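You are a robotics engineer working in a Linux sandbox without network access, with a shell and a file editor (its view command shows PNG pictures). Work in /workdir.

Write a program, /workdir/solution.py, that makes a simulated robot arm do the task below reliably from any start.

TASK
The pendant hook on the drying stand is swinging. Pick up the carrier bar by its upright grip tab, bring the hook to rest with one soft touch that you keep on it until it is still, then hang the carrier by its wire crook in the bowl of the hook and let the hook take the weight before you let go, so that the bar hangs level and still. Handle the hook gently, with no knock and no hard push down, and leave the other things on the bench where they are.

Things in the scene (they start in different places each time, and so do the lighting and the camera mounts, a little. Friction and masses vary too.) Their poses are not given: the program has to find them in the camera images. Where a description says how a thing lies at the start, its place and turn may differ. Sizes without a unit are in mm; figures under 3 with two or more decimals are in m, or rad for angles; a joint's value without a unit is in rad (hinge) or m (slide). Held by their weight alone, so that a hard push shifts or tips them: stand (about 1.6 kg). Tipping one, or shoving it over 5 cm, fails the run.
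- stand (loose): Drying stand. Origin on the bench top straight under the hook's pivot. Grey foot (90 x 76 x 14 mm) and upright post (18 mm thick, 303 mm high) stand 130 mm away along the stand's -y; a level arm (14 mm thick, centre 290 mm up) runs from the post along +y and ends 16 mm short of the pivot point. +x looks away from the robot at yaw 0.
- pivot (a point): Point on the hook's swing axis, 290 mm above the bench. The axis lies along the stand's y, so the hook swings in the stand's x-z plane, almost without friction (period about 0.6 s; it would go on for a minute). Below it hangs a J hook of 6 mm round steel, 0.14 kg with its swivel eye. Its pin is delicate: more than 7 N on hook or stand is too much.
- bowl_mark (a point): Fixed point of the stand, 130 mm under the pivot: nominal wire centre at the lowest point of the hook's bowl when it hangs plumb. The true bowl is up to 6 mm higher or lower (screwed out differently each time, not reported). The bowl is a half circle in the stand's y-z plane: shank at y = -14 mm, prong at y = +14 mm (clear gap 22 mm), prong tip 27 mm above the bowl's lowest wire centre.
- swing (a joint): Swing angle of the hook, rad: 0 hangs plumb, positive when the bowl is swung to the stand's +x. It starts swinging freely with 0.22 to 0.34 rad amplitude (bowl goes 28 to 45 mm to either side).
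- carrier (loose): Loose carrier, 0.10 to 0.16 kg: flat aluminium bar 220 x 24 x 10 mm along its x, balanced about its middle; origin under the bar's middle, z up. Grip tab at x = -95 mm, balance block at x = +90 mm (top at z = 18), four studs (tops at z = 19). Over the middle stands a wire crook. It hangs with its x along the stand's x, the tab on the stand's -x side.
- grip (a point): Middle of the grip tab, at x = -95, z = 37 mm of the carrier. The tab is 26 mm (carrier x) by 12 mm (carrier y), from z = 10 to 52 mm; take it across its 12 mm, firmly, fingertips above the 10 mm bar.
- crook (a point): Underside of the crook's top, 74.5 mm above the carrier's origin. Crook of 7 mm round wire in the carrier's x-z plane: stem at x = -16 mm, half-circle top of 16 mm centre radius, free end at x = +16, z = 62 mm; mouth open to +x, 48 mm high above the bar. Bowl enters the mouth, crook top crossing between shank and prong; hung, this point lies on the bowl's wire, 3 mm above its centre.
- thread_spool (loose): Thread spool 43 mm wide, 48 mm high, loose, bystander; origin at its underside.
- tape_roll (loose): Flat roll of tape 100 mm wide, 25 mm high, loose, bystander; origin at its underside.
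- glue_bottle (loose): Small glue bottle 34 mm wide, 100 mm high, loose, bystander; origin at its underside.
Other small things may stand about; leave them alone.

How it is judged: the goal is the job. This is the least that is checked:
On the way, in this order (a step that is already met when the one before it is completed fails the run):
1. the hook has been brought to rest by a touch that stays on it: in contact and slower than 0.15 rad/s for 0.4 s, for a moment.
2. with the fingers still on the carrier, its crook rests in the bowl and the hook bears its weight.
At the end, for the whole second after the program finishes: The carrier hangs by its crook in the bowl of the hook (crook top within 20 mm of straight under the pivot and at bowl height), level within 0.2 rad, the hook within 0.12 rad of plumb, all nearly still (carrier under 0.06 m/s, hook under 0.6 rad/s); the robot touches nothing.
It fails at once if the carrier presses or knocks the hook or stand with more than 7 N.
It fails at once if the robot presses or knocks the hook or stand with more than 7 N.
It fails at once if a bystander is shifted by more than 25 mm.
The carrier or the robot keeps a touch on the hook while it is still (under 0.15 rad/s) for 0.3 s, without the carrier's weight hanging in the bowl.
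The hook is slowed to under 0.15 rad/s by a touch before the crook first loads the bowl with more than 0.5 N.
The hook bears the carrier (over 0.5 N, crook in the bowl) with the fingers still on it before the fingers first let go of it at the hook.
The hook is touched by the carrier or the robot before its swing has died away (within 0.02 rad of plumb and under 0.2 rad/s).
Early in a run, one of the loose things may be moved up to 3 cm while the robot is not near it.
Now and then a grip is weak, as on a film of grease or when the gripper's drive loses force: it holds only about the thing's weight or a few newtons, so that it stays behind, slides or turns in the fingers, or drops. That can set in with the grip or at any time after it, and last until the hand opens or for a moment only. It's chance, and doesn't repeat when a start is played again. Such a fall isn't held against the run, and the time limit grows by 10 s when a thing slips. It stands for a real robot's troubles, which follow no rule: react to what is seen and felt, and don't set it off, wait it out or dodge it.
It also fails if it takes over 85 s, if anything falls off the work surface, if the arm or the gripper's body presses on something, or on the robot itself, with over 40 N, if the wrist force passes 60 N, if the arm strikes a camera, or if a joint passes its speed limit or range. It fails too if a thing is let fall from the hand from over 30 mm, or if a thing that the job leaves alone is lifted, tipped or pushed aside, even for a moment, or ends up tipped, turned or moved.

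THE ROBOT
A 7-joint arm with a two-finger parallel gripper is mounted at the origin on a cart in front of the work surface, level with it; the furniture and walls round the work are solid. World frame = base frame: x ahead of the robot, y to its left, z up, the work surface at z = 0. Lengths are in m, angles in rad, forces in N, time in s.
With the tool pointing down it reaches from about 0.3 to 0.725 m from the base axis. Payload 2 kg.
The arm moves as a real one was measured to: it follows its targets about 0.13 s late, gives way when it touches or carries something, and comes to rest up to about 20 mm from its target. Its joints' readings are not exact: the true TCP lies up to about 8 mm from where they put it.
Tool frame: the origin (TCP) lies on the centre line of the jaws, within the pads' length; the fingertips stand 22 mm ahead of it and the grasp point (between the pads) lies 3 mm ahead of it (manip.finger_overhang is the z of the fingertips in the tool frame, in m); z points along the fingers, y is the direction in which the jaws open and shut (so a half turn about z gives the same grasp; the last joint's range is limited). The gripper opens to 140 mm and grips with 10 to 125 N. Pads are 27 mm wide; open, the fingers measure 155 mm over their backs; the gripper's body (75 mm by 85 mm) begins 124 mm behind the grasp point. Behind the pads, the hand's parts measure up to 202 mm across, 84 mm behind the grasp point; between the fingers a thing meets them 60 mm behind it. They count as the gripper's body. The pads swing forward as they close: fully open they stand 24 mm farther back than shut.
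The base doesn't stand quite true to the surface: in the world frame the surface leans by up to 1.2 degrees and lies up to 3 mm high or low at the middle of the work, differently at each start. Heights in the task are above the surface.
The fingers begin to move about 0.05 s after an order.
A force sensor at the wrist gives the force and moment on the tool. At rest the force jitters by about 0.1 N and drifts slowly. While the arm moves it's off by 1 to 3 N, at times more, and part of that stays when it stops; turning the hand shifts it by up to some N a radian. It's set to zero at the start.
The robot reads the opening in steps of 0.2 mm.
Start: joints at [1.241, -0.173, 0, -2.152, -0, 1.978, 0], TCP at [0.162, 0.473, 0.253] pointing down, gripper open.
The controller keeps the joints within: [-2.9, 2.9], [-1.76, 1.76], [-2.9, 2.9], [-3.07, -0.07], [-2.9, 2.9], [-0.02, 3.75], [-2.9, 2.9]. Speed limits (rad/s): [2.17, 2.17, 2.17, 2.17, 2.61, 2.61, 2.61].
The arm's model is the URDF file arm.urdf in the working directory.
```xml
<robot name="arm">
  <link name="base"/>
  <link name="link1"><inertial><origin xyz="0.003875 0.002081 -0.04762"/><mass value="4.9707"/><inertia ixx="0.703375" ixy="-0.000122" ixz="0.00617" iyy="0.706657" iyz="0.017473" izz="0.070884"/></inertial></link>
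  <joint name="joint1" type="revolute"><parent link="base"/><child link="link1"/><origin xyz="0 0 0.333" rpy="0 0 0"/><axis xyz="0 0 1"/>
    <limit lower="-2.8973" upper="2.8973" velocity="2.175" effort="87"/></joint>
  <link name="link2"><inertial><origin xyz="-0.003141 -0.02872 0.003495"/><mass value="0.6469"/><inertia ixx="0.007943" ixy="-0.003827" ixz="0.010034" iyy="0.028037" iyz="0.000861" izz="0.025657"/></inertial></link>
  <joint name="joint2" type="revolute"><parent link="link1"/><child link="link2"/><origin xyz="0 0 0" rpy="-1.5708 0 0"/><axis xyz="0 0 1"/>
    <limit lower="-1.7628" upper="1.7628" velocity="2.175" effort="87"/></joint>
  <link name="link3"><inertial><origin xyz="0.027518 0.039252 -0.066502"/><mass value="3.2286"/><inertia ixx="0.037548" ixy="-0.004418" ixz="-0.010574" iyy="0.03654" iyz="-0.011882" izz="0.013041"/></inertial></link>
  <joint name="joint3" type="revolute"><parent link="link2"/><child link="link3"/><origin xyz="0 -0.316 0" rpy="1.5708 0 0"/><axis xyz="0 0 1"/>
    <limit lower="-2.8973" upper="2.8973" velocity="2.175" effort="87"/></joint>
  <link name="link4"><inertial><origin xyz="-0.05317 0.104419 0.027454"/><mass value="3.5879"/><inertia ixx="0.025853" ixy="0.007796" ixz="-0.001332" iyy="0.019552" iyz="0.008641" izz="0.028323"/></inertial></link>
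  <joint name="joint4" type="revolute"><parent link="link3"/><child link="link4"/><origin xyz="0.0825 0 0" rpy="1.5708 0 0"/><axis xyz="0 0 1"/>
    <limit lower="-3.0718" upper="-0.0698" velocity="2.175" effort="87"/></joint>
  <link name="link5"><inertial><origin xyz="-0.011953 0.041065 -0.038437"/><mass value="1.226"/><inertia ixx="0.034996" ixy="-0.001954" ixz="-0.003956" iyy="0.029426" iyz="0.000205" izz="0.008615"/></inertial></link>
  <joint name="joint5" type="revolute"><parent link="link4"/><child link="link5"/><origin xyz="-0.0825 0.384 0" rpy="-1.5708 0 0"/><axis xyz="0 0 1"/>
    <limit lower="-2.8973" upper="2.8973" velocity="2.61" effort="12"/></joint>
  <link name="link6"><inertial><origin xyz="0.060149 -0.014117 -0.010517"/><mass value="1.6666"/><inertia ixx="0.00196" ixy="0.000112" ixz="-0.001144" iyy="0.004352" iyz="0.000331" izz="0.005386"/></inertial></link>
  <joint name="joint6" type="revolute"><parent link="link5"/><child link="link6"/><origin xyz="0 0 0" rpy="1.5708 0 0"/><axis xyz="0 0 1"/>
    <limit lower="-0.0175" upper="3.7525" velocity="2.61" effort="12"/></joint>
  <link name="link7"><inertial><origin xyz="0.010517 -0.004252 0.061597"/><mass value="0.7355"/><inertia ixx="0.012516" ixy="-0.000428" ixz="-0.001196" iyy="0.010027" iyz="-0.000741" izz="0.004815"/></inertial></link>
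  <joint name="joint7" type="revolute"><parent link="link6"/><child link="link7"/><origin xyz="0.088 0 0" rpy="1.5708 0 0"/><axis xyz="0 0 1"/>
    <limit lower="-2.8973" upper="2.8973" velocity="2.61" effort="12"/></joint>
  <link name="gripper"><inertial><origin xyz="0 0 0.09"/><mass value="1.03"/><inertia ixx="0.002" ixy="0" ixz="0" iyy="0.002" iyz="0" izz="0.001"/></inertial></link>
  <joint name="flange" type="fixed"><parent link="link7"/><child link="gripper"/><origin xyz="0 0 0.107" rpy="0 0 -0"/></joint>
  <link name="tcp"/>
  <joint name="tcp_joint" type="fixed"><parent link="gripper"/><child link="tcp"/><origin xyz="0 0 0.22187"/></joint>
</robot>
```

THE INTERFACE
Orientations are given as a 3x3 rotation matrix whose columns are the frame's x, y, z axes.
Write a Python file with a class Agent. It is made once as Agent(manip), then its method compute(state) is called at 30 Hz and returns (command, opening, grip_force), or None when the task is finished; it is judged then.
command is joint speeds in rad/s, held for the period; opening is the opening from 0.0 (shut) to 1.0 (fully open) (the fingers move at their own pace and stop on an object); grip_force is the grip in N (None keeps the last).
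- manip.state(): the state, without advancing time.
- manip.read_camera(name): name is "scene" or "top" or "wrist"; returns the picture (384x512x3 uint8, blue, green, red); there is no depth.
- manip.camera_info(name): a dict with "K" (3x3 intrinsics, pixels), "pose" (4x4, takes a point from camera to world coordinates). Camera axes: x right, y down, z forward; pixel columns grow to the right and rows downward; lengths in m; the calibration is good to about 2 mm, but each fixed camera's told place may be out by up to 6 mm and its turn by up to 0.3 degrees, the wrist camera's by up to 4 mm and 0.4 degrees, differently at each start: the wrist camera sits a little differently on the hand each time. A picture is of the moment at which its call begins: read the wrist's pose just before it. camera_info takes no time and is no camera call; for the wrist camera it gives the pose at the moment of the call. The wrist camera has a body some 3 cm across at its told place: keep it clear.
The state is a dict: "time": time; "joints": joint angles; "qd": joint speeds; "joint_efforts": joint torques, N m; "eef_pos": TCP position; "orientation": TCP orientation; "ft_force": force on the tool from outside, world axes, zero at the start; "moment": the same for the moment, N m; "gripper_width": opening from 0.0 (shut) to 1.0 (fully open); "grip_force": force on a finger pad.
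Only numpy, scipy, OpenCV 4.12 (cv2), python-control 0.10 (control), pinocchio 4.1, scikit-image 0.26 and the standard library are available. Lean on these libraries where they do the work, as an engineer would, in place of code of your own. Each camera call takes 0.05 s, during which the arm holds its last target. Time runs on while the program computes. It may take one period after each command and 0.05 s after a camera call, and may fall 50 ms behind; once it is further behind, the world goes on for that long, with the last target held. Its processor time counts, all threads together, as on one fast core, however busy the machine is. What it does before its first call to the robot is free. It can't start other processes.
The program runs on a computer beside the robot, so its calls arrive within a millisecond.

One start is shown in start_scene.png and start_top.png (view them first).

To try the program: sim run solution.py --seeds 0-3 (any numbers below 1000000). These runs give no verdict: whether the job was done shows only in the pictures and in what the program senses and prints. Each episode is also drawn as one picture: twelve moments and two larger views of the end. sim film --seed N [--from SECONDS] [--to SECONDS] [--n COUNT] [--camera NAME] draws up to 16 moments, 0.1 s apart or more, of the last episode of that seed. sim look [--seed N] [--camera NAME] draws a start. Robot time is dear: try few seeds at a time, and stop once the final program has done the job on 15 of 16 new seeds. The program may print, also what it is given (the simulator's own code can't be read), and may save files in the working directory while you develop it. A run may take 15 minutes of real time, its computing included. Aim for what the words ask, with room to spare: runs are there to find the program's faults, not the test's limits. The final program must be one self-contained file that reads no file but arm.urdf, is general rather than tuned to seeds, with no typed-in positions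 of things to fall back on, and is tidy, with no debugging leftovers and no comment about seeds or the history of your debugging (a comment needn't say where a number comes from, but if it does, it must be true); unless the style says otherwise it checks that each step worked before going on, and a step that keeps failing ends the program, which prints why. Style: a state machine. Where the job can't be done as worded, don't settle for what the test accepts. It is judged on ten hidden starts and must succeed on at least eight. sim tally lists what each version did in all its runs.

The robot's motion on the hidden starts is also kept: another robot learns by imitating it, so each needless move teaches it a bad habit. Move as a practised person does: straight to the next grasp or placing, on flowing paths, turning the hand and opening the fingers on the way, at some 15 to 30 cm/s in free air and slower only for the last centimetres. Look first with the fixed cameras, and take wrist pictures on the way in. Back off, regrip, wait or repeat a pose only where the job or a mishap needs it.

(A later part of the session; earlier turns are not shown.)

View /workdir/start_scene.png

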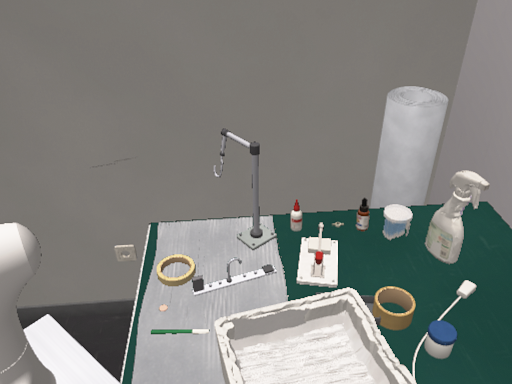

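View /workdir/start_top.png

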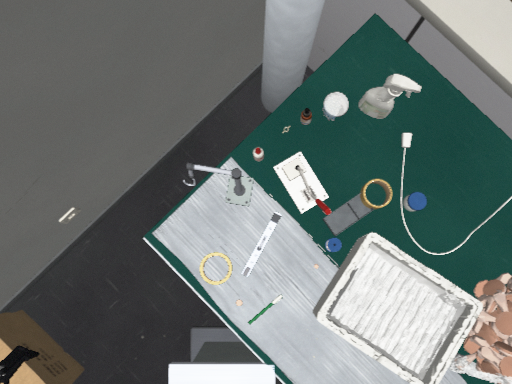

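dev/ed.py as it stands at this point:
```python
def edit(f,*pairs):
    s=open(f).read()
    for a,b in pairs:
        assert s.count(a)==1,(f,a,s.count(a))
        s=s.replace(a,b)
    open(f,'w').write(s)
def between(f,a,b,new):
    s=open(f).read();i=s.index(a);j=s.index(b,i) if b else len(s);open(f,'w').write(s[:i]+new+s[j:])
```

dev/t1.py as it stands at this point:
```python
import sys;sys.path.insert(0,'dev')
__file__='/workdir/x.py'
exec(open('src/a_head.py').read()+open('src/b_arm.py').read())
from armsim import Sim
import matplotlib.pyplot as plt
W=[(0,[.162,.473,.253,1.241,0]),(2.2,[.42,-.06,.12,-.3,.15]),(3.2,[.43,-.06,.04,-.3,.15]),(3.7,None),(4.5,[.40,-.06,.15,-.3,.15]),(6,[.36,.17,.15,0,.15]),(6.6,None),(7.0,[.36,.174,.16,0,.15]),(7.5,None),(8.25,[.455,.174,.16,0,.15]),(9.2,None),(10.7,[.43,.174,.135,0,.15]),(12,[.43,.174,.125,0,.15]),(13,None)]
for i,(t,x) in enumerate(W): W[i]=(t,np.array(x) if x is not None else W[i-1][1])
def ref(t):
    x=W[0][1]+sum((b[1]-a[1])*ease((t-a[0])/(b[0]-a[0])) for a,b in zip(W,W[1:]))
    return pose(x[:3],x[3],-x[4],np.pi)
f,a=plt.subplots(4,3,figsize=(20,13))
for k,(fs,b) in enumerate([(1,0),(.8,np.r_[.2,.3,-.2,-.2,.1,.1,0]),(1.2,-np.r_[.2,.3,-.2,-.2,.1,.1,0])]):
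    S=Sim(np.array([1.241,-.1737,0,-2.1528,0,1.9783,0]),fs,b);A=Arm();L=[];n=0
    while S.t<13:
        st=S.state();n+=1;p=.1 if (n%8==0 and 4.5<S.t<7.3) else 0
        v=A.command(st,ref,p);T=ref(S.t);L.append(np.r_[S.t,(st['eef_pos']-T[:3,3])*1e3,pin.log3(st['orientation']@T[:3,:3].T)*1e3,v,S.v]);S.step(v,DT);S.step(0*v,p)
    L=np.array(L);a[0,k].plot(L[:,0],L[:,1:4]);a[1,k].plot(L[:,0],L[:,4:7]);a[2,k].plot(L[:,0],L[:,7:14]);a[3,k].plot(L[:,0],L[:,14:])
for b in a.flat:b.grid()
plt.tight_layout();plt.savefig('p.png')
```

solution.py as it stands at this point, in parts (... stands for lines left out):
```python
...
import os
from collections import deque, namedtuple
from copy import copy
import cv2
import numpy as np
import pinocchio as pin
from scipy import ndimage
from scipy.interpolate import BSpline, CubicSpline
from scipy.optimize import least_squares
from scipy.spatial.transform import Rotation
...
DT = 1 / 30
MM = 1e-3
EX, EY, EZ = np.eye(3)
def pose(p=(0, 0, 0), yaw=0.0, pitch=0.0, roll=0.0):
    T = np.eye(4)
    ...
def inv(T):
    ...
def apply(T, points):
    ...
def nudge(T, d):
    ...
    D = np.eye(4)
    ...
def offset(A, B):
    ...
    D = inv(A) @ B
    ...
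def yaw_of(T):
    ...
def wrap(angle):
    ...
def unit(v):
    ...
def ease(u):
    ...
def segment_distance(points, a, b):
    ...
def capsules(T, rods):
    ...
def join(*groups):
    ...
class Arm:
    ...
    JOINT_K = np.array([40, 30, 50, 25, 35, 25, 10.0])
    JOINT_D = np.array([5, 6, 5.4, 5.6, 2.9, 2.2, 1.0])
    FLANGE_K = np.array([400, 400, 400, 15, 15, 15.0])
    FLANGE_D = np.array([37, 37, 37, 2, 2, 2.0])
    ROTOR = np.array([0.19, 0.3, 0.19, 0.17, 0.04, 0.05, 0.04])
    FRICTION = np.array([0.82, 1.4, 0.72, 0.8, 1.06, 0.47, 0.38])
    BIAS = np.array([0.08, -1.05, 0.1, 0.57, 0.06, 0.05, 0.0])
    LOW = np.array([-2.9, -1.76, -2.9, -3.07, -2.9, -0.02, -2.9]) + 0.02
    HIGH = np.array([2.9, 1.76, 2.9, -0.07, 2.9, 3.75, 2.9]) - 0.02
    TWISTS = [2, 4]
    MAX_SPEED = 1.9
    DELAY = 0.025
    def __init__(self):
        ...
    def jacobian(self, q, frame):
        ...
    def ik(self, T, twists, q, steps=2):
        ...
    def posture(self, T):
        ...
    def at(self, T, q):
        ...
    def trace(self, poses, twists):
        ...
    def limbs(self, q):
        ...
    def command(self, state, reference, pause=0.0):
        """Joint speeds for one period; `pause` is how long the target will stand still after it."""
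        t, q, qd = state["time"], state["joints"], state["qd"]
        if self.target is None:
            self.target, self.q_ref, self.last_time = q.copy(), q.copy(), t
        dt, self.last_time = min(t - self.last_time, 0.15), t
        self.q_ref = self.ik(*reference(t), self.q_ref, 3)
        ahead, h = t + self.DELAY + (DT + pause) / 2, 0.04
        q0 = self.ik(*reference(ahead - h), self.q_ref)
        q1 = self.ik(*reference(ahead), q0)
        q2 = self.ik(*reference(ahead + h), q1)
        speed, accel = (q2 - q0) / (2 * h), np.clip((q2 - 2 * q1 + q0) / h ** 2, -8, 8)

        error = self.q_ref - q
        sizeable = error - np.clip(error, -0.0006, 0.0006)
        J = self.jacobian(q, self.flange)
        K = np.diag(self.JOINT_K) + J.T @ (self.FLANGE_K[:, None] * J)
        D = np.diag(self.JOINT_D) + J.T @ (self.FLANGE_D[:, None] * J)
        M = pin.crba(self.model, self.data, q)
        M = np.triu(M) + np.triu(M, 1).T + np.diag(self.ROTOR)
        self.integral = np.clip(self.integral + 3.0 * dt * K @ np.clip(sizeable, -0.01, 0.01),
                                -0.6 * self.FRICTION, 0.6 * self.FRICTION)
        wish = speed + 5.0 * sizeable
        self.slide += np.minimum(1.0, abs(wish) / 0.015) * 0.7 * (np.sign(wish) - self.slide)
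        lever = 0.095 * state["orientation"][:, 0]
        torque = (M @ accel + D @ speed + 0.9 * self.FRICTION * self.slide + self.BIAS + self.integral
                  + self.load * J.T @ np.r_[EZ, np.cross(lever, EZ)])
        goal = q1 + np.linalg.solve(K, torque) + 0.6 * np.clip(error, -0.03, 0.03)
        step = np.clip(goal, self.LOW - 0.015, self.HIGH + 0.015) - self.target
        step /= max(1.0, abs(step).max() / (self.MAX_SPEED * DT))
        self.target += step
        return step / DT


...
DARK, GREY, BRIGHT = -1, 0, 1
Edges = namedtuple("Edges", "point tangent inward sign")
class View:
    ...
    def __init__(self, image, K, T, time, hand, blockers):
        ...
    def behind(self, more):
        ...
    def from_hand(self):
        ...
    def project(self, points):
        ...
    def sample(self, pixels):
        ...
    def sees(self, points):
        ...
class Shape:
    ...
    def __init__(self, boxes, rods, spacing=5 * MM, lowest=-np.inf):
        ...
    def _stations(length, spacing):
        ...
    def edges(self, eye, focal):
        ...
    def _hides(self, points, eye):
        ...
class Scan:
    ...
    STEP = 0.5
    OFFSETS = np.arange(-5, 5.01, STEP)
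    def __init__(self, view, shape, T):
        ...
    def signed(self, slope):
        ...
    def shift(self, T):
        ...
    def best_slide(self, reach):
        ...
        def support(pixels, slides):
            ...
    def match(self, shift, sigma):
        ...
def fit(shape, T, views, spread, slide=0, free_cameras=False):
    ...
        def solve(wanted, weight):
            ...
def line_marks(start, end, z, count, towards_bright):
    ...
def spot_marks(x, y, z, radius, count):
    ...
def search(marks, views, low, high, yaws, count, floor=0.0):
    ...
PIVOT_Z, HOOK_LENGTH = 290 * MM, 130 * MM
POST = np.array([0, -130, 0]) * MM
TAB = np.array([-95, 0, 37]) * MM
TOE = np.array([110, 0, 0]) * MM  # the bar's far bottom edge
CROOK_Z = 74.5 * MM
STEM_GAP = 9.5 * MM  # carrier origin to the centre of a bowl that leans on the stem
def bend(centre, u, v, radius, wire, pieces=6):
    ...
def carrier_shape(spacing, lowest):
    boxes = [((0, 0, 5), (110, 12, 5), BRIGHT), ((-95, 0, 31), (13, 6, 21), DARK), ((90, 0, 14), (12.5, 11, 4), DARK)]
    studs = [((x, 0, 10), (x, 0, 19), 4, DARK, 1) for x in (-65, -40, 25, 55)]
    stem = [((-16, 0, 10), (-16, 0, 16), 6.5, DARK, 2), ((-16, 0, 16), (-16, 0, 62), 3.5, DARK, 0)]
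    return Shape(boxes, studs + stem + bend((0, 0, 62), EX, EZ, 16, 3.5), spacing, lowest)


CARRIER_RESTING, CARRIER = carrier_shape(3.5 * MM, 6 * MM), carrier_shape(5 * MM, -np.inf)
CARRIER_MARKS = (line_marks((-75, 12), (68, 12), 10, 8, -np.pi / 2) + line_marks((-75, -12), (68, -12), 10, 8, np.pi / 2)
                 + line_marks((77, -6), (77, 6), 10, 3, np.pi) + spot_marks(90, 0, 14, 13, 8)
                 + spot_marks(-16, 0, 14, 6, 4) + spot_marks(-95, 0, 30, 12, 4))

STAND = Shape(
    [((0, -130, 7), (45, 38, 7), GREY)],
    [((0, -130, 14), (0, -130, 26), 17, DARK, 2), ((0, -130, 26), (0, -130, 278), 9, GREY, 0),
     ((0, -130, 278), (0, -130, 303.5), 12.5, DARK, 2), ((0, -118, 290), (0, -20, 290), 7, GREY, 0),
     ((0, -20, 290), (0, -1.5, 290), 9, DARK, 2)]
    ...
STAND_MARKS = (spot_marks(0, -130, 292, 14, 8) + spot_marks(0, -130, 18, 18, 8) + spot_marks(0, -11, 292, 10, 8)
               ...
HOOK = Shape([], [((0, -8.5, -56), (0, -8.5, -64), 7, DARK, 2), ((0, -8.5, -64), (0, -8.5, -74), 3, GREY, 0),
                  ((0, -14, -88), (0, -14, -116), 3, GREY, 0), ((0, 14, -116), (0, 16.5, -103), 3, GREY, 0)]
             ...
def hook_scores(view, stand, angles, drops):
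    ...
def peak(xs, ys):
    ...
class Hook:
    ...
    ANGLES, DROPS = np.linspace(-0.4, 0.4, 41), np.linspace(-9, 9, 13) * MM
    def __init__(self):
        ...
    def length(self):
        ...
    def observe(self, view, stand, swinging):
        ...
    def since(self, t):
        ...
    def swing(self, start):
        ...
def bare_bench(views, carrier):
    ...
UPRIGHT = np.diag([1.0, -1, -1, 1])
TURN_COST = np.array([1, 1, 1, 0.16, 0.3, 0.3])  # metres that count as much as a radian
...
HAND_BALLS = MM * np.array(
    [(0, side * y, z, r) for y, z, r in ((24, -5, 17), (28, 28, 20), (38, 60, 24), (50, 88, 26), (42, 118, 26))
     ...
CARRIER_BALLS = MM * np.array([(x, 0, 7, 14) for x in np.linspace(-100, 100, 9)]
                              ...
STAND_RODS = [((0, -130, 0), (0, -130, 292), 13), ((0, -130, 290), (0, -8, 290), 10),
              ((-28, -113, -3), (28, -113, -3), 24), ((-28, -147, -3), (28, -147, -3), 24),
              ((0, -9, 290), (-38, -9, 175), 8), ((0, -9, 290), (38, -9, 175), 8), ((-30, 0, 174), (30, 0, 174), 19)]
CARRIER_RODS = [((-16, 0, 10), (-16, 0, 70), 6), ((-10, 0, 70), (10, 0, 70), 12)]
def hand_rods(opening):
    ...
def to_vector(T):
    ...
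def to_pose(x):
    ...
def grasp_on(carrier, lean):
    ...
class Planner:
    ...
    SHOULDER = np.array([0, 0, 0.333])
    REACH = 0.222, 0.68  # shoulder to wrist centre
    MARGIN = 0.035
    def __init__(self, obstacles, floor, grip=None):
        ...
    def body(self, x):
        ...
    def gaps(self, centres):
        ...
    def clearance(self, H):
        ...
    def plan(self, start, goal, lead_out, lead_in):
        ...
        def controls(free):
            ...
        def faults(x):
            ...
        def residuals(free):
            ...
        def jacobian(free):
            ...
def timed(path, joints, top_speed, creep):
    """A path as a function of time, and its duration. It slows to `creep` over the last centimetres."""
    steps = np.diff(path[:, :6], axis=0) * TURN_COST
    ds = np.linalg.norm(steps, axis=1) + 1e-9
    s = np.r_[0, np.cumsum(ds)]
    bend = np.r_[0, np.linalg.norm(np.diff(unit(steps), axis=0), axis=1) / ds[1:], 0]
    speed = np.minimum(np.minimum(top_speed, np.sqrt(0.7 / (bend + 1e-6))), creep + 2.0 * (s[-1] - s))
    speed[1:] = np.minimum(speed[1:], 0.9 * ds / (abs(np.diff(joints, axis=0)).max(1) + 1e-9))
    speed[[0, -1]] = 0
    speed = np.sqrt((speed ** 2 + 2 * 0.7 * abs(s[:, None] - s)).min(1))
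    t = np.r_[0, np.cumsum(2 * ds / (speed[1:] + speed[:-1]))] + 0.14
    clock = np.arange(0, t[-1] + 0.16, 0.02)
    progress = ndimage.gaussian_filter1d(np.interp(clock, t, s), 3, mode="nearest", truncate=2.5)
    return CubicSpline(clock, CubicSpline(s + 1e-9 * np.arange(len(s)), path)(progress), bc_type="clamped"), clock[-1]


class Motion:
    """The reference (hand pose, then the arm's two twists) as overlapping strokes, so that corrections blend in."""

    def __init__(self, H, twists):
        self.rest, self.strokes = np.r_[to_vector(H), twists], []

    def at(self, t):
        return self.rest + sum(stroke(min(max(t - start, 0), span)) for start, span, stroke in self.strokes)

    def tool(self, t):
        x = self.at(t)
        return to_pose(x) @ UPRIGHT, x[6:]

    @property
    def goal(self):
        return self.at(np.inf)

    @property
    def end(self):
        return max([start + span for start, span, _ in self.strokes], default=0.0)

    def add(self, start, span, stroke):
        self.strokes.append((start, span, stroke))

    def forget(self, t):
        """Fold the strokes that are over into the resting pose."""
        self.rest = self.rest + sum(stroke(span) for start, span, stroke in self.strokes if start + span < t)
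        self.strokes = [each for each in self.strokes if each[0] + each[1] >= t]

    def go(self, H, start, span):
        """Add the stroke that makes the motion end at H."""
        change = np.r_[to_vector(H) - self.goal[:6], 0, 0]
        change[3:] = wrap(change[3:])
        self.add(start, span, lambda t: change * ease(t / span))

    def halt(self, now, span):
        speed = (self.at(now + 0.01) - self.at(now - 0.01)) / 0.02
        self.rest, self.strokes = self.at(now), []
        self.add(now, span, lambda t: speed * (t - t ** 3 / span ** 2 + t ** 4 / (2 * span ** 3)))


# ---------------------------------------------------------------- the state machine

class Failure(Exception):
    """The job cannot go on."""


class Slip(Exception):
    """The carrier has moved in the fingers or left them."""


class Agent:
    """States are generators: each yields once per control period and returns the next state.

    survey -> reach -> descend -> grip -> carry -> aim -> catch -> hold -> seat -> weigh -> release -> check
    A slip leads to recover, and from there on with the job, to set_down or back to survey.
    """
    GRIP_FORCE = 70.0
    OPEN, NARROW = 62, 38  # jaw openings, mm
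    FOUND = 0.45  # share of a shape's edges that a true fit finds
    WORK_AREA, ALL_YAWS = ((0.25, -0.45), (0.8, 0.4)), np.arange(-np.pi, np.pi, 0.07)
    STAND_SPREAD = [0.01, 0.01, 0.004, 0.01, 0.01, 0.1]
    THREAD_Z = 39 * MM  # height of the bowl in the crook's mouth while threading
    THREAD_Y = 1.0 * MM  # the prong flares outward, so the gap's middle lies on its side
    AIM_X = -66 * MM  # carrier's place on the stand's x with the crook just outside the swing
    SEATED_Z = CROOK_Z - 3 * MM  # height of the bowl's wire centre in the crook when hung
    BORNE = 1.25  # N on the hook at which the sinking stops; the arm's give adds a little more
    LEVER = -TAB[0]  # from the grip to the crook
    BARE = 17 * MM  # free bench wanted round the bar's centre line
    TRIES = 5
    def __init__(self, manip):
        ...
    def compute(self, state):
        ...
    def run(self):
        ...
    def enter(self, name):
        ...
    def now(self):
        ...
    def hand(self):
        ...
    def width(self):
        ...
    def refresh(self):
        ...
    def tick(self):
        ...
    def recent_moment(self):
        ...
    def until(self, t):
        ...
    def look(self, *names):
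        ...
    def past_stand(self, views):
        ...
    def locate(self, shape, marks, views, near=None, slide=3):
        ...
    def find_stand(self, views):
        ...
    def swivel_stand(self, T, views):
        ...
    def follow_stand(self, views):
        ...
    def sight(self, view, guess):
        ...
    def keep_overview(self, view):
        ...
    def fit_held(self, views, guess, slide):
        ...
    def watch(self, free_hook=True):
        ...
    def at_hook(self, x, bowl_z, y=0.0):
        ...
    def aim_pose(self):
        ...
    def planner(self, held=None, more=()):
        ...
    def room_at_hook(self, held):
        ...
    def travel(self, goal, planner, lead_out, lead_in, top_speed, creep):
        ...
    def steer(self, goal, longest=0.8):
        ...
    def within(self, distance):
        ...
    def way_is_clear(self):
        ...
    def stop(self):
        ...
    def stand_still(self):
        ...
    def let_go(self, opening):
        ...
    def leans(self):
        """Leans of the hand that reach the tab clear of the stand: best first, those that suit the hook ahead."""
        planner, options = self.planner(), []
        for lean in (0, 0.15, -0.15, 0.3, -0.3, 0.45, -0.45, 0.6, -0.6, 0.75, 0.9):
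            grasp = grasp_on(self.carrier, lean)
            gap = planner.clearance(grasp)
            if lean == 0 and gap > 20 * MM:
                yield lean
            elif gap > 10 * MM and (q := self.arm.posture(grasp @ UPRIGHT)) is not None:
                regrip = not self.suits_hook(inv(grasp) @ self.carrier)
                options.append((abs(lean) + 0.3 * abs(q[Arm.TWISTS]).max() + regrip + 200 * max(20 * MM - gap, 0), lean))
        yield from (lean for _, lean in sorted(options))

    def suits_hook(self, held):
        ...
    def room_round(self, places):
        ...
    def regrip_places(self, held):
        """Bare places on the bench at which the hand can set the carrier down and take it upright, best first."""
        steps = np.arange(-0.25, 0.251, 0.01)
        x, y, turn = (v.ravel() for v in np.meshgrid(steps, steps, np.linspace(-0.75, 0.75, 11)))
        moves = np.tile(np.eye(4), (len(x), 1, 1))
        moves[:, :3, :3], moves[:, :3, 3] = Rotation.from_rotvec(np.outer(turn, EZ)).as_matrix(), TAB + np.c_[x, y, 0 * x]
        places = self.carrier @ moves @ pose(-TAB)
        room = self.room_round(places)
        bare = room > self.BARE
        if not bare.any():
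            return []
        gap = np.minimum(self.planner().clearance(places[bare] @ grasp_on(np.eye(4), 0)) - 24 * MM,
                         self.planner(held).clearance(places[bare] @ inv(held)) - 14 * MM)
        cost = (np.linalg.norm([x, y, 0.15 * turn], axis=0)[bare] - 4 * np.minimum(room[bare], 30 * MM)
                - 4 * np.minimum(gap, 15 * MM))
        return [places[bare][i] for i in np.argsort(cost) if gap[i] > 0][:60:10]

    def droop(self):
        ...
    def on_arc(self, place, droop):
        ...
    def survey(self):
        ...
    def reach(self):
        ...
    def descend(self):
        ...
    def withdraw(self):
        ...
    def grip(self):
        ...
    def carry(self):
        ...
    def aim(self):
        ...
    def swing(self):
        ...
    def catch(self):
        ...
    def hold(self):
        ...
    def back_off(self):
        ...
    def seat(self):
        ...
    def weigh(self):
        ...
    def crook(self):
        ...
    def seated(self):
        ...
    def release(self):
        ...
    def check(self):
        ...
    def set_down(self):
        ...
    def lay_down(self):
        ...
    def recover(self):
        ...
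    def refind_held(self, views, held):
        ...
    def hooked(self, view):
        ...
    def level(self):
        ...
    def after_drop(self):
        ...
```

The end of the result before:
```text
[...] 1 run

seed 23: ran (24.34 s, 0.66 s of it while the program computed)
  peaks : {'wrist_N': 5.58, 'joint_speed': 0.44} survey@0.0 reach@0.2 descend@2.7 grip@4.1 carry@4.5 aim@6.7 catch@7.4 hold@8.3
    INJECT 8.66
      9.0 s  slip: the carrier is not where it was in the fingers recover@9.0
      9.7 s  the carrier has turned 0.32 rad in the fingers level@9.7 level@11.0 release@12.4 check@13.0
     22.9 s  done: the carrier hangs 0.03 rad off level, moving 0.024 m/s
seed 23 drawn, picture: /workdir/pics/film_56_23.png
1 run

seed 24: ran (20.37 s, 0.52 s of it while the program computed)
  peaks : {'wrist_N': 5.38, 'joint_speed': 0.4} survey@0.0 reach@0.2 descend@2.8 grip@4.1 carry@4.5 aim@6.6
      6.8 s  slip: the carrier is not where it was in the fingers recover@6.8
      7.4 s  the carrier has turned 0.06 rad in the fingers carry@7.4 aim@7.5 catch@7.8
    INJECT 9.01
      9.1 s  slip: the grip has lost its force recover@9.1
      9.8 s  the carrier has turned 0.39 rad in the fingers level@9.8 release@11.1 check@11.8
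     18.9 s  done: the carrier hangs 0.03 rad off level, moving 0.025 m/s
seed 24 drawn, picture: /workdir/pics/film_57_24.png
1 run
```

```bash
cd /workdir && python3 - <<'P'
import pickle,numpy as np,cv2
import solution as S
np.set_printoptions(suppress=True,linewidth=200)
d=pickle.load(open('data/r24.pkl','rb'))
for f in d['F']:
    if f[1]=='CARRIER' and f[0]<9: print(round(f[0],2),np.round(S.to_vector(f[3])*[1e3,1e3,1e3,1,1,1],3),round(f[4],2))
print([(round(l['time'],2),round(l['grip_force']),round(l['gripper_width']*140,1)) for l in d['L'] if 4.4<l['time']<9 and abs(l['grip_force']-70)>2])
P
```

```text
5.02 [ 92.31   -0.448 -48.707  -0.002   0.051   0.   ] 0.74
5.38 [ 91.652  -1.901 -47.943  -0.002   0.053  -0.   ] 0.7
5.75 [ 90.819  -3.218 -47.858  -0.      0.051  -0.   ] 0.68
6.12 [ 90.046  -2.792 -48.62    0.007   0.057   0.   ] 0.66
6.48 [ 89.671  -1.492 -49.245   0.004   0.054   0.   ] 0.66
6.65 [ 89.083  -1.703 -48.885   0.013   0.063   0.001] 0.66
7.12 [ 89.168  -1.479 -49.063   0.009   0.057   0.001] 0.66
7.28 [ 89.134  -1.439 -49.118   0.011   0.061   0.001] 0.66
7.51 [ 89.111  -1.48  -49.061   0.009   0.061   0.001] 0.66
7.67 [ 89.005  -1.338 -49.155   0.009   0.058   0.001] 0.68
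[(4.68, 54, 10.3), (4.72, 51, 10.4), (4.75, 50, 10.4), (4.78, 50, 10.4), (4.82, 49, 10.4), (4.85, 75, 9.5), (4.88, 75, 9.5), (4.92, 75, 9.5), (4.95, 75, 9.5), (4.98, 75, 9.5), (5.02, 75, 9.5), (5.1, 75, 9.5), (5.18, 75, 9.5), (5.22, 75, 9.5), (5.25, 75, 9.5), (5.28, 75, 9.5), (5.32, 75, 9.5), (5.35, 75, 9.5), (5.38, 75, 9.5), (5.47, 75, 9.5), (5.55, 75, 9.5), (5.58, 75, 9.5), (5.62, 75, 9.5), (5.65, 75, 9.5), (5.68, 75, 9.5), (5.72, 75, 9.5), (5.75, 75, 9.5), (5.83, 75, 9.5), (5.92, 75, 9.5), (5.95, 75, 9.5), (5.98, 75, 9.5), (6.02, 75, 9.5), (6.05, 75, 9.5), (6.08, 75, 9.5), (6.12, 75, 9.5), (6.2, 75, 9.5), (6.28, 75, 9.5), (6.32, 75, 9.5), (6.35, 75, 9.5), (6.38, 75, 9.5), (6.42, 75, 9.5), (6.45, 75, 9.5), (6.48, 75, 9.5), (6.57, 75, 9.5), (6.65, 75, 9.5), (6.73, 75, 9.5), (6.82, 75, 9.5), (6.85, 75, 9.5), (6.88, 75, 9.5), (6.92, 75, 9.5), (6.95, 75, 9.5), (6.98, 75, 9.5), (7.02, 75, 9.5), (7.05, 75, 9.5), (7.08, 75, 9.5), (7.12, 75, 9.5), (7.2, 75, 9.5), (7.28, 75, 9.5), (7.37, 75, 9.5), (7.51, 75, 9.5), (7.59, 75, 9.5), (7.67, 75, 9.5), (7.76, 75, 9.5), (7.84, 75, 9.5), (7.88, 75, 9.5), (7.91, 75, 9.5), (7.94, 75, 9.5), (7.97, 75, 9.5), (8.01, 75, 9.5), (8.04, 75, 9.5), (8.07, 75, 9.5), (8.11, 75, 9.5), (8.14, 75, 9.5), (8.18, 75, 9.5), (8.21, 75, 9.5), (8.24, 75, 9.5), (8.28, 75, 9.5), (8.31, 75, 9.5), (8.34, 75, 9.5), (8.38, 75, 9.5), (8.41, 75, 9.5), (8.44, 75, 9.5), (8.47, 75, 9.5), (8.51, 75, 9.5), (8.54, 75, 9.5), (8.57, 75, 9.5), (8.61, 75, 9.5), (8.64, 75, 9.5), (8.68, 75, 9.5), (8.71, 75, 9.5), (8.74, 75, 9.5), (8.78, 75, 9.5), (8.81, 75, 9.5), (8.84, 75, 9.5), (8.88, 75, 9.5), (8.91, 75, 9.5), (8.94, 75, 9.5), (8.97, 75, 9.5)]
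```

```bash
cd /workdir && cat src/[a-f]_*.py > solution.py; awk 'length>120{print FILENAME": "FNR": "length}' src/*.py; python3 - <<'P'
import ast,re,collections
s=open('solution.py').read(); t=ast.parse(s)
names=collections.Counter(re.findall(r'[A-Za-z_]\w*',s))
print('once:',[n for n in {x.name for x in ast.walk(t) if isinstance(x,(ast.FunctionDef,ast.ClassDef))}|{x.id for x in ast.walk(t) if isinstance(x,ast.Name) and isinstance(x.ctx,ast.Store)}|{x.attr for x in ast.walk(t) if isinstance(x,ast.Attribute) and isinstance(x.ctx,ast.Store)}|{a.asname or a.name for x in ast.walk(t) if isinstance(x,(ast.Import,ast.ImportFrom)) for a in x.names} if names[n]<2])
st={x.attr for x in ast.walk(t) if isinstance(x,ast.Attribute) and isinstance(x.ctx,ast.Store)}; ld={x.attr for x in ast.walk(t) if isinstance(x,ast.Attribute) and isinstance(x.ctx,ast.Load)}
print('never read:',st-ld)
for f in ast.walk(t):
    if isinstance(f,ast.FunctionDef):
        a={x.id for x in ast.walk(f) if isinstance(x,ast.Name) and isinstance(x.ctx,ast.Store)}|{x.arg for x in f.args.args}; b={x.id for x in ast.walk(f) if isinstance(x,ast.Name) and isinstance(x.ctx,ast.Load)}
        if a-b-{'_','self'}: print(f.name,a-b)
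P
grep -n '#' solution.py | grep -v -- '-----'; sed -n '/def set_down/,$p' src/f_agent.py
```

```text
src/d_parts.py: 27: 121
src/f_agent.py: 306: 121
src/f_agent.py: 323: 122
src/f_agent.py: 637: 122
once: ['compute']
never read: set()
command {'qd'}
352:        # Edges that run the rarer way count for more: they alone fix the shape along its length.
488:# Sizes that the task does not give (knobs, collar, studs, screws) are measured in wrist close-ups.
493:TOE = np.array([110, 0, 0]) * MM  # the bar's far bottom edge
495:STEM_GAP = 9.5 * MM  # carrier origin to the centre of a bowl that leans on the stem
525:# The screwed part of the hook, from the pivot, at its nominal length.
615:# The hand frame is the tool frame turned upright: z runs from the TCP up towards the wrist.
616:# A hand pose is planned as x, y, z, yaw, pitch, roll.
619:TURN_COST = np.array([1, 1, 1, 0.16, 0.3, 0.3])  # metres that count as much as a radian
621:# Spheres (x, y, z, radius) and capsules (end, end, radius) for keeping clear.
662:    REACH = 0.222, 0.68  # shoulder to wrist centre
828:    OPEN, NARROW = 62, 38  # jaw openings, mm
829:    FOUND = 0.45  # share of a shape's edges that a true fit finds
832:    THREAD_Z = 39 * MM  # height of the bowl in the crook's mouth while threading
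833:    THREAD_Y = 1.0 * MM  # the prong flares outward, so the gap's middle lies on its side
834:    AIM_X = -66 * MM  # carrier's place on the stand's x with the crook just outside the swing
835:    SEATED_Z = CROOK_Z - 3 * MM  # height of the bowl's wire centre in the crook when hung
836:    BORNE = 1.25  # N on the hook at which the sinking stops; the arm's give adds a little more
837:    LEVER = -TAB[0]  # from the grip to the crook
838:    BARE = 17 * MM  # free bench wanted round the bar's centre line
845:        self.stand = self.carrier = None  # carrier: where it last stood on the bench
846:        self.place = None  # where it is to be set down
848:        self.held = self.first_held = None  # held: the carrier in the hand's frame
850:        self.firm = False  # whether the grip had its full force when last judged
853:        self.calm = None  # the wrist moment to be expected, while any jolt must stop the arm
1419:        if self.droop() > 0.15 and z < 0.05:  # the far end is on the bench, or may be propped on something
1486:        if x > -0.055 and abs(y) < 0.015 and abs(z - 0.025) < 0.06:  # in the hook's way: draw it straight back
1528:        self.firm = self.crook()[2] > 0.018  # a grip that cannot lift the crook out of the bowl is still weak
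    def set_down(self):
        """Head for a bare place on the bench, to grip the carrier afresh there."""
        sits = inv(self.carrier) @ self.hand @ self.held
        x, y, z = apply(sits, TOE)
        if self.droop() > 0.15 and z < 0.05:  # the far end is on the bench, or may be propped on something
            here = self.carrier @ pose((x, y, 0), yaw_of(sits)) @ pose(-TOE)
            near_start = np.linalg.norm((x, y) - TOE[:2]) < 0.025
            if near_start or (self.room_round(here[None])[0] > self.BARE
                              and self.planner().clearance(grasp_on(here, self.lean)) > 25 * MM):
                self.place = self.carrier if near_start else here
                self.motion.go(self.on_arc(self.place, self.droop()), self.refresh(), 0.4 + 10 * abs(z))
                return self.lay_down
            self.motion.go(pose((self.carrier[2, 3] + 0.24 - self.hand[2, 3]) * EZ) @ self.hand, self.refresh(), 0.8)
            yield from self.until(self.motion.end)
            self.held, _ = self.refind_held((yield from self.look("scene", "top")), self.held)
        shift = self.firm and not self.suits_hook(inv(grasp_on(np.eye(4), self.lean)))
        for self.place in (self.regrip_places(self.held) if shift else []) + [self.carrier]:
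            goal = self.on_arc(self.place, self.droop())
            above = self.hand[:3, 3] - goal[:3, 3]
            if np.linalg.norm(above[:2]) < 0.015:
                self.motion.go(goal, self.refresh(), 0.3 + 10 * abs(above[2]))
                return self.lay_down
            lift = 0.03 * EZ if above[2] < 0.04 else None
            if self.travel(goal, self.planner(self.held), lift, 0.04 * EZ, 0.24, 0.02):
                return self.lay_down
        raise Failure("there is no way to a place at which to set the carrier down")

    def lay_down(self):
        """Land the carrier and open. A drooping one is lowered about its far end, in an eased grip if need be."""
        droop, end = self.droop(), self.on_arc(self.place, 0)
        if droop > 0.02:
            arc = CubicSpline(np.linspace(0, 1, 8), [self.on_arc(self.place, a)[:3, 3] for a in np.linspace(droop, 0, 8)])
            span = 0.5 + 1.3 * droop
            self.motion.add(self.motion.end - 0.2, span, lambda t: np.r_[arc(ease(t / span)) - arc(0), np.zeros(5)])
        free = self.state["ft_force"][2]
        while self.now < self.motion.end - 0.1:
            yield from self.tick()
            pressed = self.state["ft_force"][2] - free
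            if pressed > 10 and self.hand[2, 3] < end[2, 3] + 0.012:
                break
            if pressed > 25:
                raise Failure("the carrier met something on its way down to the bench")
            if pressed > 5 and droop > 0.02:
                self.force = 10.0
        self.stand_still()
        slid = np.linalg.norm(end[:3, 3] - grasp_on(self.place, self.lean)[:3, 3])
        fingers_in_place = self.place is self.carrier and droop < 0.1 and slid < 4 * MM
        self.carrier = self.place
        yield from self.let_go(self.NARROW if fingers_in_place else self.OPEN)
        return self.grip if fingers_in_place else self.withdraw

    def recover(self):
        """Stop, see how the carrier now sits in the fingers, and go on from there."""
        held, self.held = self.held, None
        yield from self.stop()
        before = None
        for _ in range(4):
            views = yield from self.look("scene", "top")
            if self.width < 4:
                return (yield from self.after_drop())
            held, quality = self.refind_held(views, held)
            if quality > self.FOUND and before is not None and abs(offset(before, held)[4]) < 0.02:
                break
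            before = held if quality > self.FOUND else None
        self.held, self.first_held = held, held
        turned = to_vector(held)[4] - self.lean
        self.firm = quality > self.FOUND and self.state["grip_force"] > 0.7 * self.force
        print(f"{self.now:5.1f} s  the carrier has turned {turned:.2f} rad in the fingers")
        if self.seated() or self.hooked(views[0]):
            return self.level
        x, y, z = self.crook()
        if x > -0.055 and abs(y) < 0.015 and abs(z - 0.025) < 0.06:  # in the hook's way: draw it straight back
            self.held = None
            self.motion.go(pose(self.stand[:3, 0] * (self.AIM_X - x)) @ self.hand, self.now, 1.0)
            yield from self.until(self.motion.end)
            self.held, self.swinging_since = held, self.now
        return self.carry if self.firm and abs(turned) < 0.2 and self.suits_hook(held) else self.set_down

    def refind_held(self, views, held):
        """The carrier in the hand after it may have turned about the pads."""
        best = held, 0.0
        for turn in (0, 0.1, -0.1, 0.2, -0.2, 0.3, -0.3, *np.arange(0.4, 1.6, 0.1), -0.4):
            best = max(best, self.fit_held(views, pose(pitch=turn) @ held, 7), key=lambda each: each[1])
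            if best[1] > self.FOUND + 0.12:
                break
        return best

    def hooked(self, view):
        """Whether the bowl is inside the crook, on its stem or under its top, and not pushed ahead of it."""
        x, y, z = self.crook()
        over_bowl = self.hook.length - np.hypot(x, self.hook.length - z)
        self.hook.observe(view, self.stand, False)
        bowl = self.hook.length * np.sin(self.hook.since(view.time)[1])
        inside = -0.025 < bowl[-1] - x < 0.012 if len(bowl) else x > -0.012
        return inside and abs(y) < 0.015 and -0.005 < over_bowl < (0.085 if x > -0.012 else 0.008)

    def level(self):
        """With the crook in the hook, turn the hand so that the carrier is level again."""
        hang = self.stilled or not self.firm
        if hang:
            goal = self.at_hook(0, self.SEATED_Z - 4 * MM)
        else:
            self.deflection = max(self.deflection, 10 * MM)
            goal = self.at_hook(self.deflection + STEM_GAP, self.THREAD_Z, self.THREAD_Y)
        if self.planner().clearance(goal) < 4 * MM:
            goal[:3, :3] = self.hand[:3, :3]
        held, self.held = self.held, None
        self.motion.go(goal, self.now, 1.2)
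        yield from self.until(self.motion.end)
        self.held, _ = self.refind_held((yield from self.look("scene", "top")), held)
        self.first_held = self.held
        if hang:
            return self.release if self.seated() and not self.firm else self.weigh
        self.firm = self.crook()[2] > 0.018  # a grip that cannot lift the crook out of the bowl is still weak
        return self.hold if self.firm else self.level

    def after_drop(self):
        """Open the empty hand and let the carrier come to rest before looking for it."""
        print(f"{self.now:5.1f} s  the carrier has left the fingers")
        yield from self.let_go(self.OPEN)
        yield from self.until(self.now + 0.3)
        self.carrier = None
        return self.withdraw if self.hand[2, 3] < 0.09 else self.survey
```

```bash
cd /workdir && python3 - <<'P'
import sys; sys.path.insert(0,'dev')
from ed import *
f='src/f_agent.py'
edit('src/b_arm.py',('t, q, qd = state["time"], state["joints"], state["qd"]','t, q = state["time"], state["joints"]'))
edit('src/d_parts.py',('''CARRIER_MARKS = (line_marks((-75, 12), (68, 12), 10, 8, -np.pi / 2) + line_marks((-75, -12), (68, -12), 10, 8, np.pi / 2)
''','''CARRIER_MARKS = (line_marks((-75, 12), (68, 12), 10, 8, -np.pi / 2)
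                 + line_marks((-75, -12), (68, -12), 10, 8, np.pi / 2)
'''),("are measured in wrist close-ups.","are estimated from the pictures."))
edit(f,
('''                options.append((abs(lean) + 0.3 * abs(q[Arm.TWISTS]).max() + regrip + 200 * max(20 * MM - gap, 0), lean))
''','''                cost = abs(lean) + 0.3 * abs(q[Arm.TWISTS]).max() + regrip + 200 * max(20 * MM - gap, 0)
                options.append((cost, lean))
'''),
('''        moves[:, :3, :3], moves[:, :3, 3] = Rotation.from_rotvec(np.outer(turn, EZ)).as_matrix(), TAB + np.c_[x, y, 0 * x]
''','''        moves[:, :3, :3] = Rotation.from_rotvec(np.outer(turn, EZ)).as_matrix()
        moves[:, :3, 3] = TAB + np.c_[x, y, 0 * x]
'''),
('''            arc = CubicSpline(np.linspace(0, 1, 8), [self.on_arc(self.place, a)[:3, 3] for a in np.linspace(droop, 0, 8)])
            span = 0.5 + 1.3 * droop
''','''            shares, span = np.linspace(0, 1, 8), 0.5 + 1.3 * droop
            arc = CubicSpline(shares, [self.on_arc(self.place, droop * (1 - share))[:3, 3] for share in shares])
'''),
('''    A slip leads to recover, and from there on with the job, to set_down or back to survey.
''','''
    A slip leads to recover, and from there back to carry, to level (the crook is in the hook already), or to a
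    fresh grip by way of set_down -> lay_down -> withdraw -> survey. A tab that the hand can reach only at a lean
    that does not suit the hook is also gripped afresh that way, at a better place.
'''),
('''            if self.width < 4:
                return (yield from self.after_drop())
''','''            if self.width < 4:
                self.held = held
                return self.after_drop
'''),
('''        yield from self.let_go(self.OPEN)
        yield from self.until(self.now + 0.3)
        self.carrier = None
''','''        may_hang = (abs(self.crook() - 0.02 * EZ) < (0.045, 0.015, 0.03)).all()
        self.carrier = None
        yield from self.let_go(self.OPEN)
        if may_hang:
            return self.release
        yield from self.until(self.now + 0.3)
'''))
P
cat src/[a-f]_*.py > solution.py; awk 'length>120' solution.py; sim run solution.py --seeds 2001-2004 | tee v1.txt | grep -v '^ *[0-9.]* s  [a-z_]*$'
```

```text
seed 2001: ran (15.04 s, 0.46 s of it while the program computed)
  peaks (forces smoothed over 0.04 s; joint_speed as a share of its limit): {'wrist_N': 5.34, 'joint_speed': 0.36}
  printed:
     12.4 s  the crook rests in the bowl, which takes 1.7 N off the hand
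     13.7 s  done: the carrier hangs 0.00 rad off level, moving 0.015 m/s
seed 2002: ran (15.37 s, 0.52 s of it while the program computed)
  peaks (forces smoothed over 0.04 s; joint_speed as a share of its limit): {'wrist_N': 3.0, 'joint_speed': 0.4}
  printed:
     12.2 s  the crook rests in the bowl, which takes 1.7 N off the hand
     14.1 s  done: the carrier hangs 0.02 rad off level, moving 0.020 m/s
seed 2003: ran (14.35 s, 0.5 s of it while the program computed)
  peaks (forces smoothed over 0.04 s; joint_speed as a share of its limit): {'wrist_N': 4.81, 'joint_speed': 0.33}
  printed:
     11.8 s  the crook rests in the bowl, which takes 1.6 N off the hand
     13.1 s  done: the carrier hangs 0.02 rad off level, moving 0.019 m/s
seed 2004: ran (14.2 s, 0.48 s of it while the program computed)
  peaks (forces smoothed over 0.04 s; joint_speed as a share of its limit): {'wrist_N': 4.05, 'joint_speed': 0.34}
  printed:
     11.6 s  the crook rests in the bowl, which takes 1.7 N off the hand
     12.9 s  done: the carrier hangs 0.01 rad off level, moving 0.015 m/s
seed 2001 drawn, picture: /workdir/pics/film_61_2001.png
seed 2002 drawn, picture: /workdir/pics/film_61_2002.png
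seed 2003 drawn, picture: /workdir/pics/film_61_2003.png
seed 2004 drawn, picture: /workdir/pics/film_61_2004.png
4 run
```

View /workdir/pics/film_61_2001.png

```bash
cd /workdir && sim run solution.py --seeds 2005-2010 > v2.txt; cat > dev/c.py <<'P'
import re,sys
o=''
for l in open(sys.argv[1]):
    m=re.match(r'\s+([\d.]+) s  (\w+)$',l)
    if m:o+=f' {m[2]}@{m[1]}'
    elif 'printed' not in l:o+='\n'+l.rstrip().replace('(forces smoothed over 0.04 s; joint_speed as a share of its limit)','')
print(o)
P
python3 dev/c.py v2.txt
```

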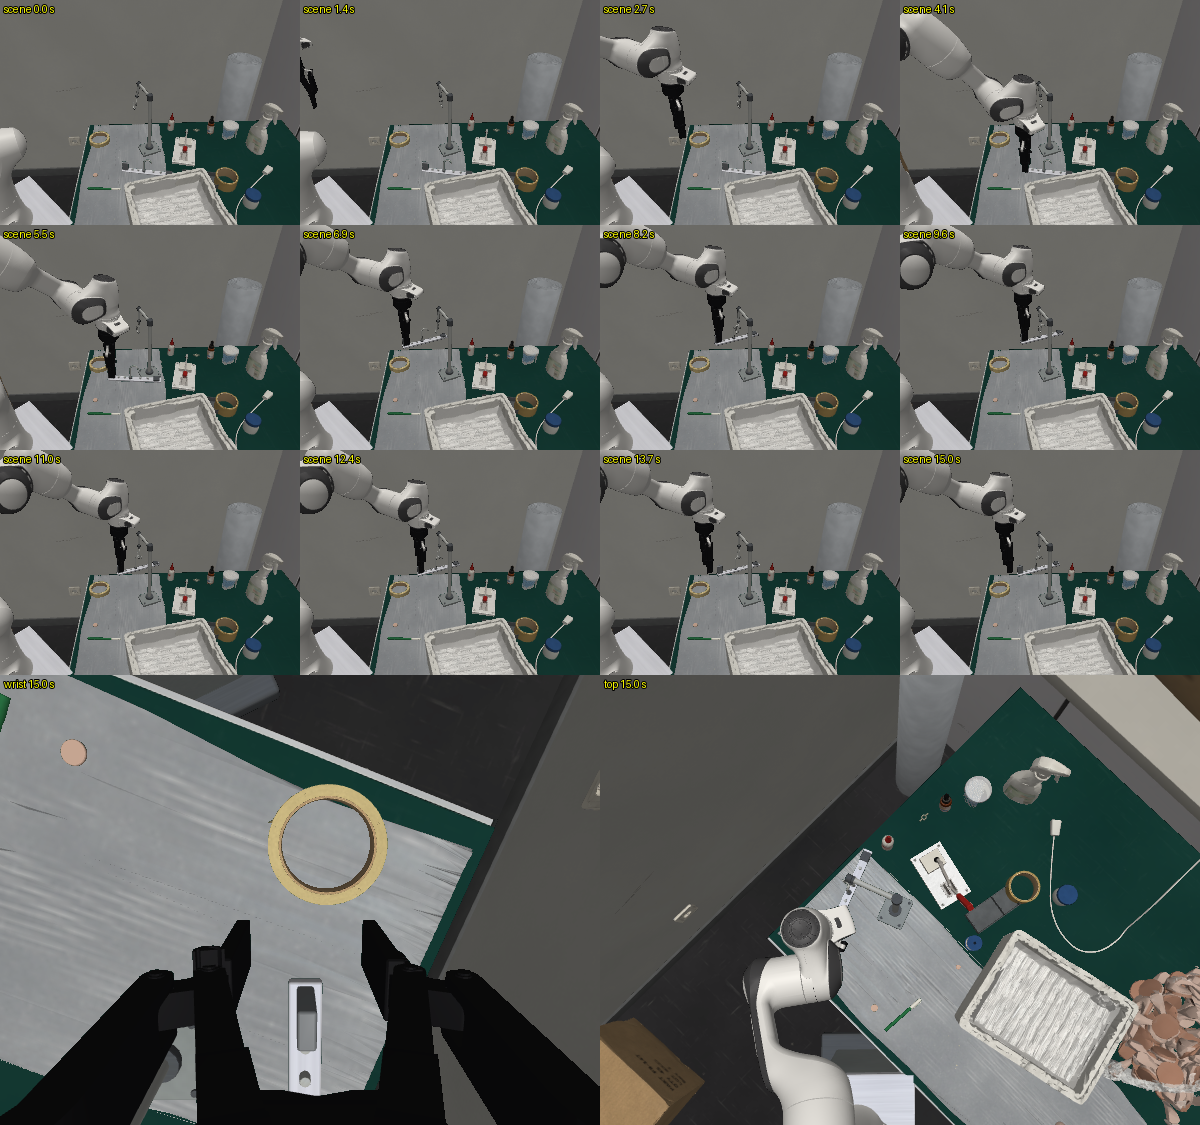

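```text

seed 2005: ran (14.63 s, 0.55 s of it while the program computed)
  peaks : {'wrist_N': 3.49, 'joint_speed': 0.4} survey@0.0 reach@0.2 descend@2.9 grip@4.2 carry@4.6 aim@6.4 catch@7.1 hold@8.5 seat@9.3 weigh@10.7
     12.0 s  the crook rests in the bowl, which takes 1.7 N off the hand release@12.0 check@12.7
     13.3 s  done: the carrier hangs 0.03 rad off level, moving 0.025 m/s
seed 2006: ran (14.75 s, 0.47 s of it while the program computed)
  peaks : {'wrist_N': 4.84, 'joint_speed': 0.38} survey@0.0 reach@0.2 descend@2.7 grip@4.0 carry@4.5 aim@6.2 catch@6.9 hold@8.5 seat@9.3 weigh@10.7
     12.1 s  the crook rests in the bowl, which takes 1.6 N off the hand release@12.1 check@12.8
     13.4 s  done: the carrier hangs 0.01 rad off level, moving 0.021 m/s
seed 2007: ran (13.98 s, 0.47 s of it while the program computed)
  peaks : {'wrist_N': 4.31, 'joint_speed': 0.38} survey@0.0 reach@0.2 descend@2.7 grip@4.1 carry@4.5 aim@6.3 catch@6.8 hold@7.9 seat@8.8 weigh@10.1
     11.3 s  the crook rests in the bowl, which takes 1.7 N off the hand release@11.3 check@12.0
     12.7 s  done: the carrier hangs 0.01 rad off level, moving 0.018 m/s
seed 2008: ran (14.25 s, 0.47 s of it while the program computed)
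  peaks : {'wrist_N': 4.64, 'joint_speed': 0.45} survey@0.0 reach@0.2 descend@2.8 grip@4.2 carry@4.5 aim@6.3 catch@7.0 hold@8.0 seat@8.8 weigh@10.2
     11.6 s  the crook rests in the bowl, which takes 1.6 N off the hand release@11.6 check@12.3
     12.9 s  done: the carrier hangs 0.01 rad off level, moving 0.016 m/s
seed 2009: ran (21.99 s, 1.09 s of it while the program computed)
  peaks : {'wrist_N': 4.4, 'joint_speed': 0.44} survey@0.0 reach@0.2 descend@4.0 grip@5.1 set_down@5.5 lay_down@6.0 withdraw@9.0 survey@9.6 reach@9.8 descend@9.8 grip@11.8 carry@12.2 aim@13.7 catch@14.3 hold@15.8 seat@16.6 weigh@18.0
     19.4 s  the crook rests in the bowl, which takes 1.7 N off the hand release@19.4 check@20.0
     20.7 s  done: the carrier hangs 0.06 rad off level, moving 0.014 m/s
seed 2010: ran (14.81 s, 0.56 s of it while the program computed)
  peaks : {'wrist_N': 6.09, 'joint_speed': 0.54} survey@0.0 reach@0.2 descend@2.7 grip@4.1 carry@4.5 aim@6.3 catch@7.1 hold@8.5 seat@9.3 weigh@10.7
     12.2 s  the crook rests in the bowl, which takes 1.6 N off the hand release@12.2 check@12.8
     13.5 s  done: the carrier hangs 0.02 rad off level, moving 0.013 m/s
seed 2005 drawn, picture: /workdir/pics/film_67_2005.png
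seed 2006 drawn, picture: /workdir/pics/film_67_2006.png
seed 2007 drawn, picture: /workdir/pics/film_67_2007.png
seed 2008 drawn, picture: /workdir/pics/film_67_2008.png
seed 2009 drawn, picture: /workdir/pics/film_67_2009.png
seed 2010 drawn, picture: /workdir/pics/film_67_2010.png
6 run
```

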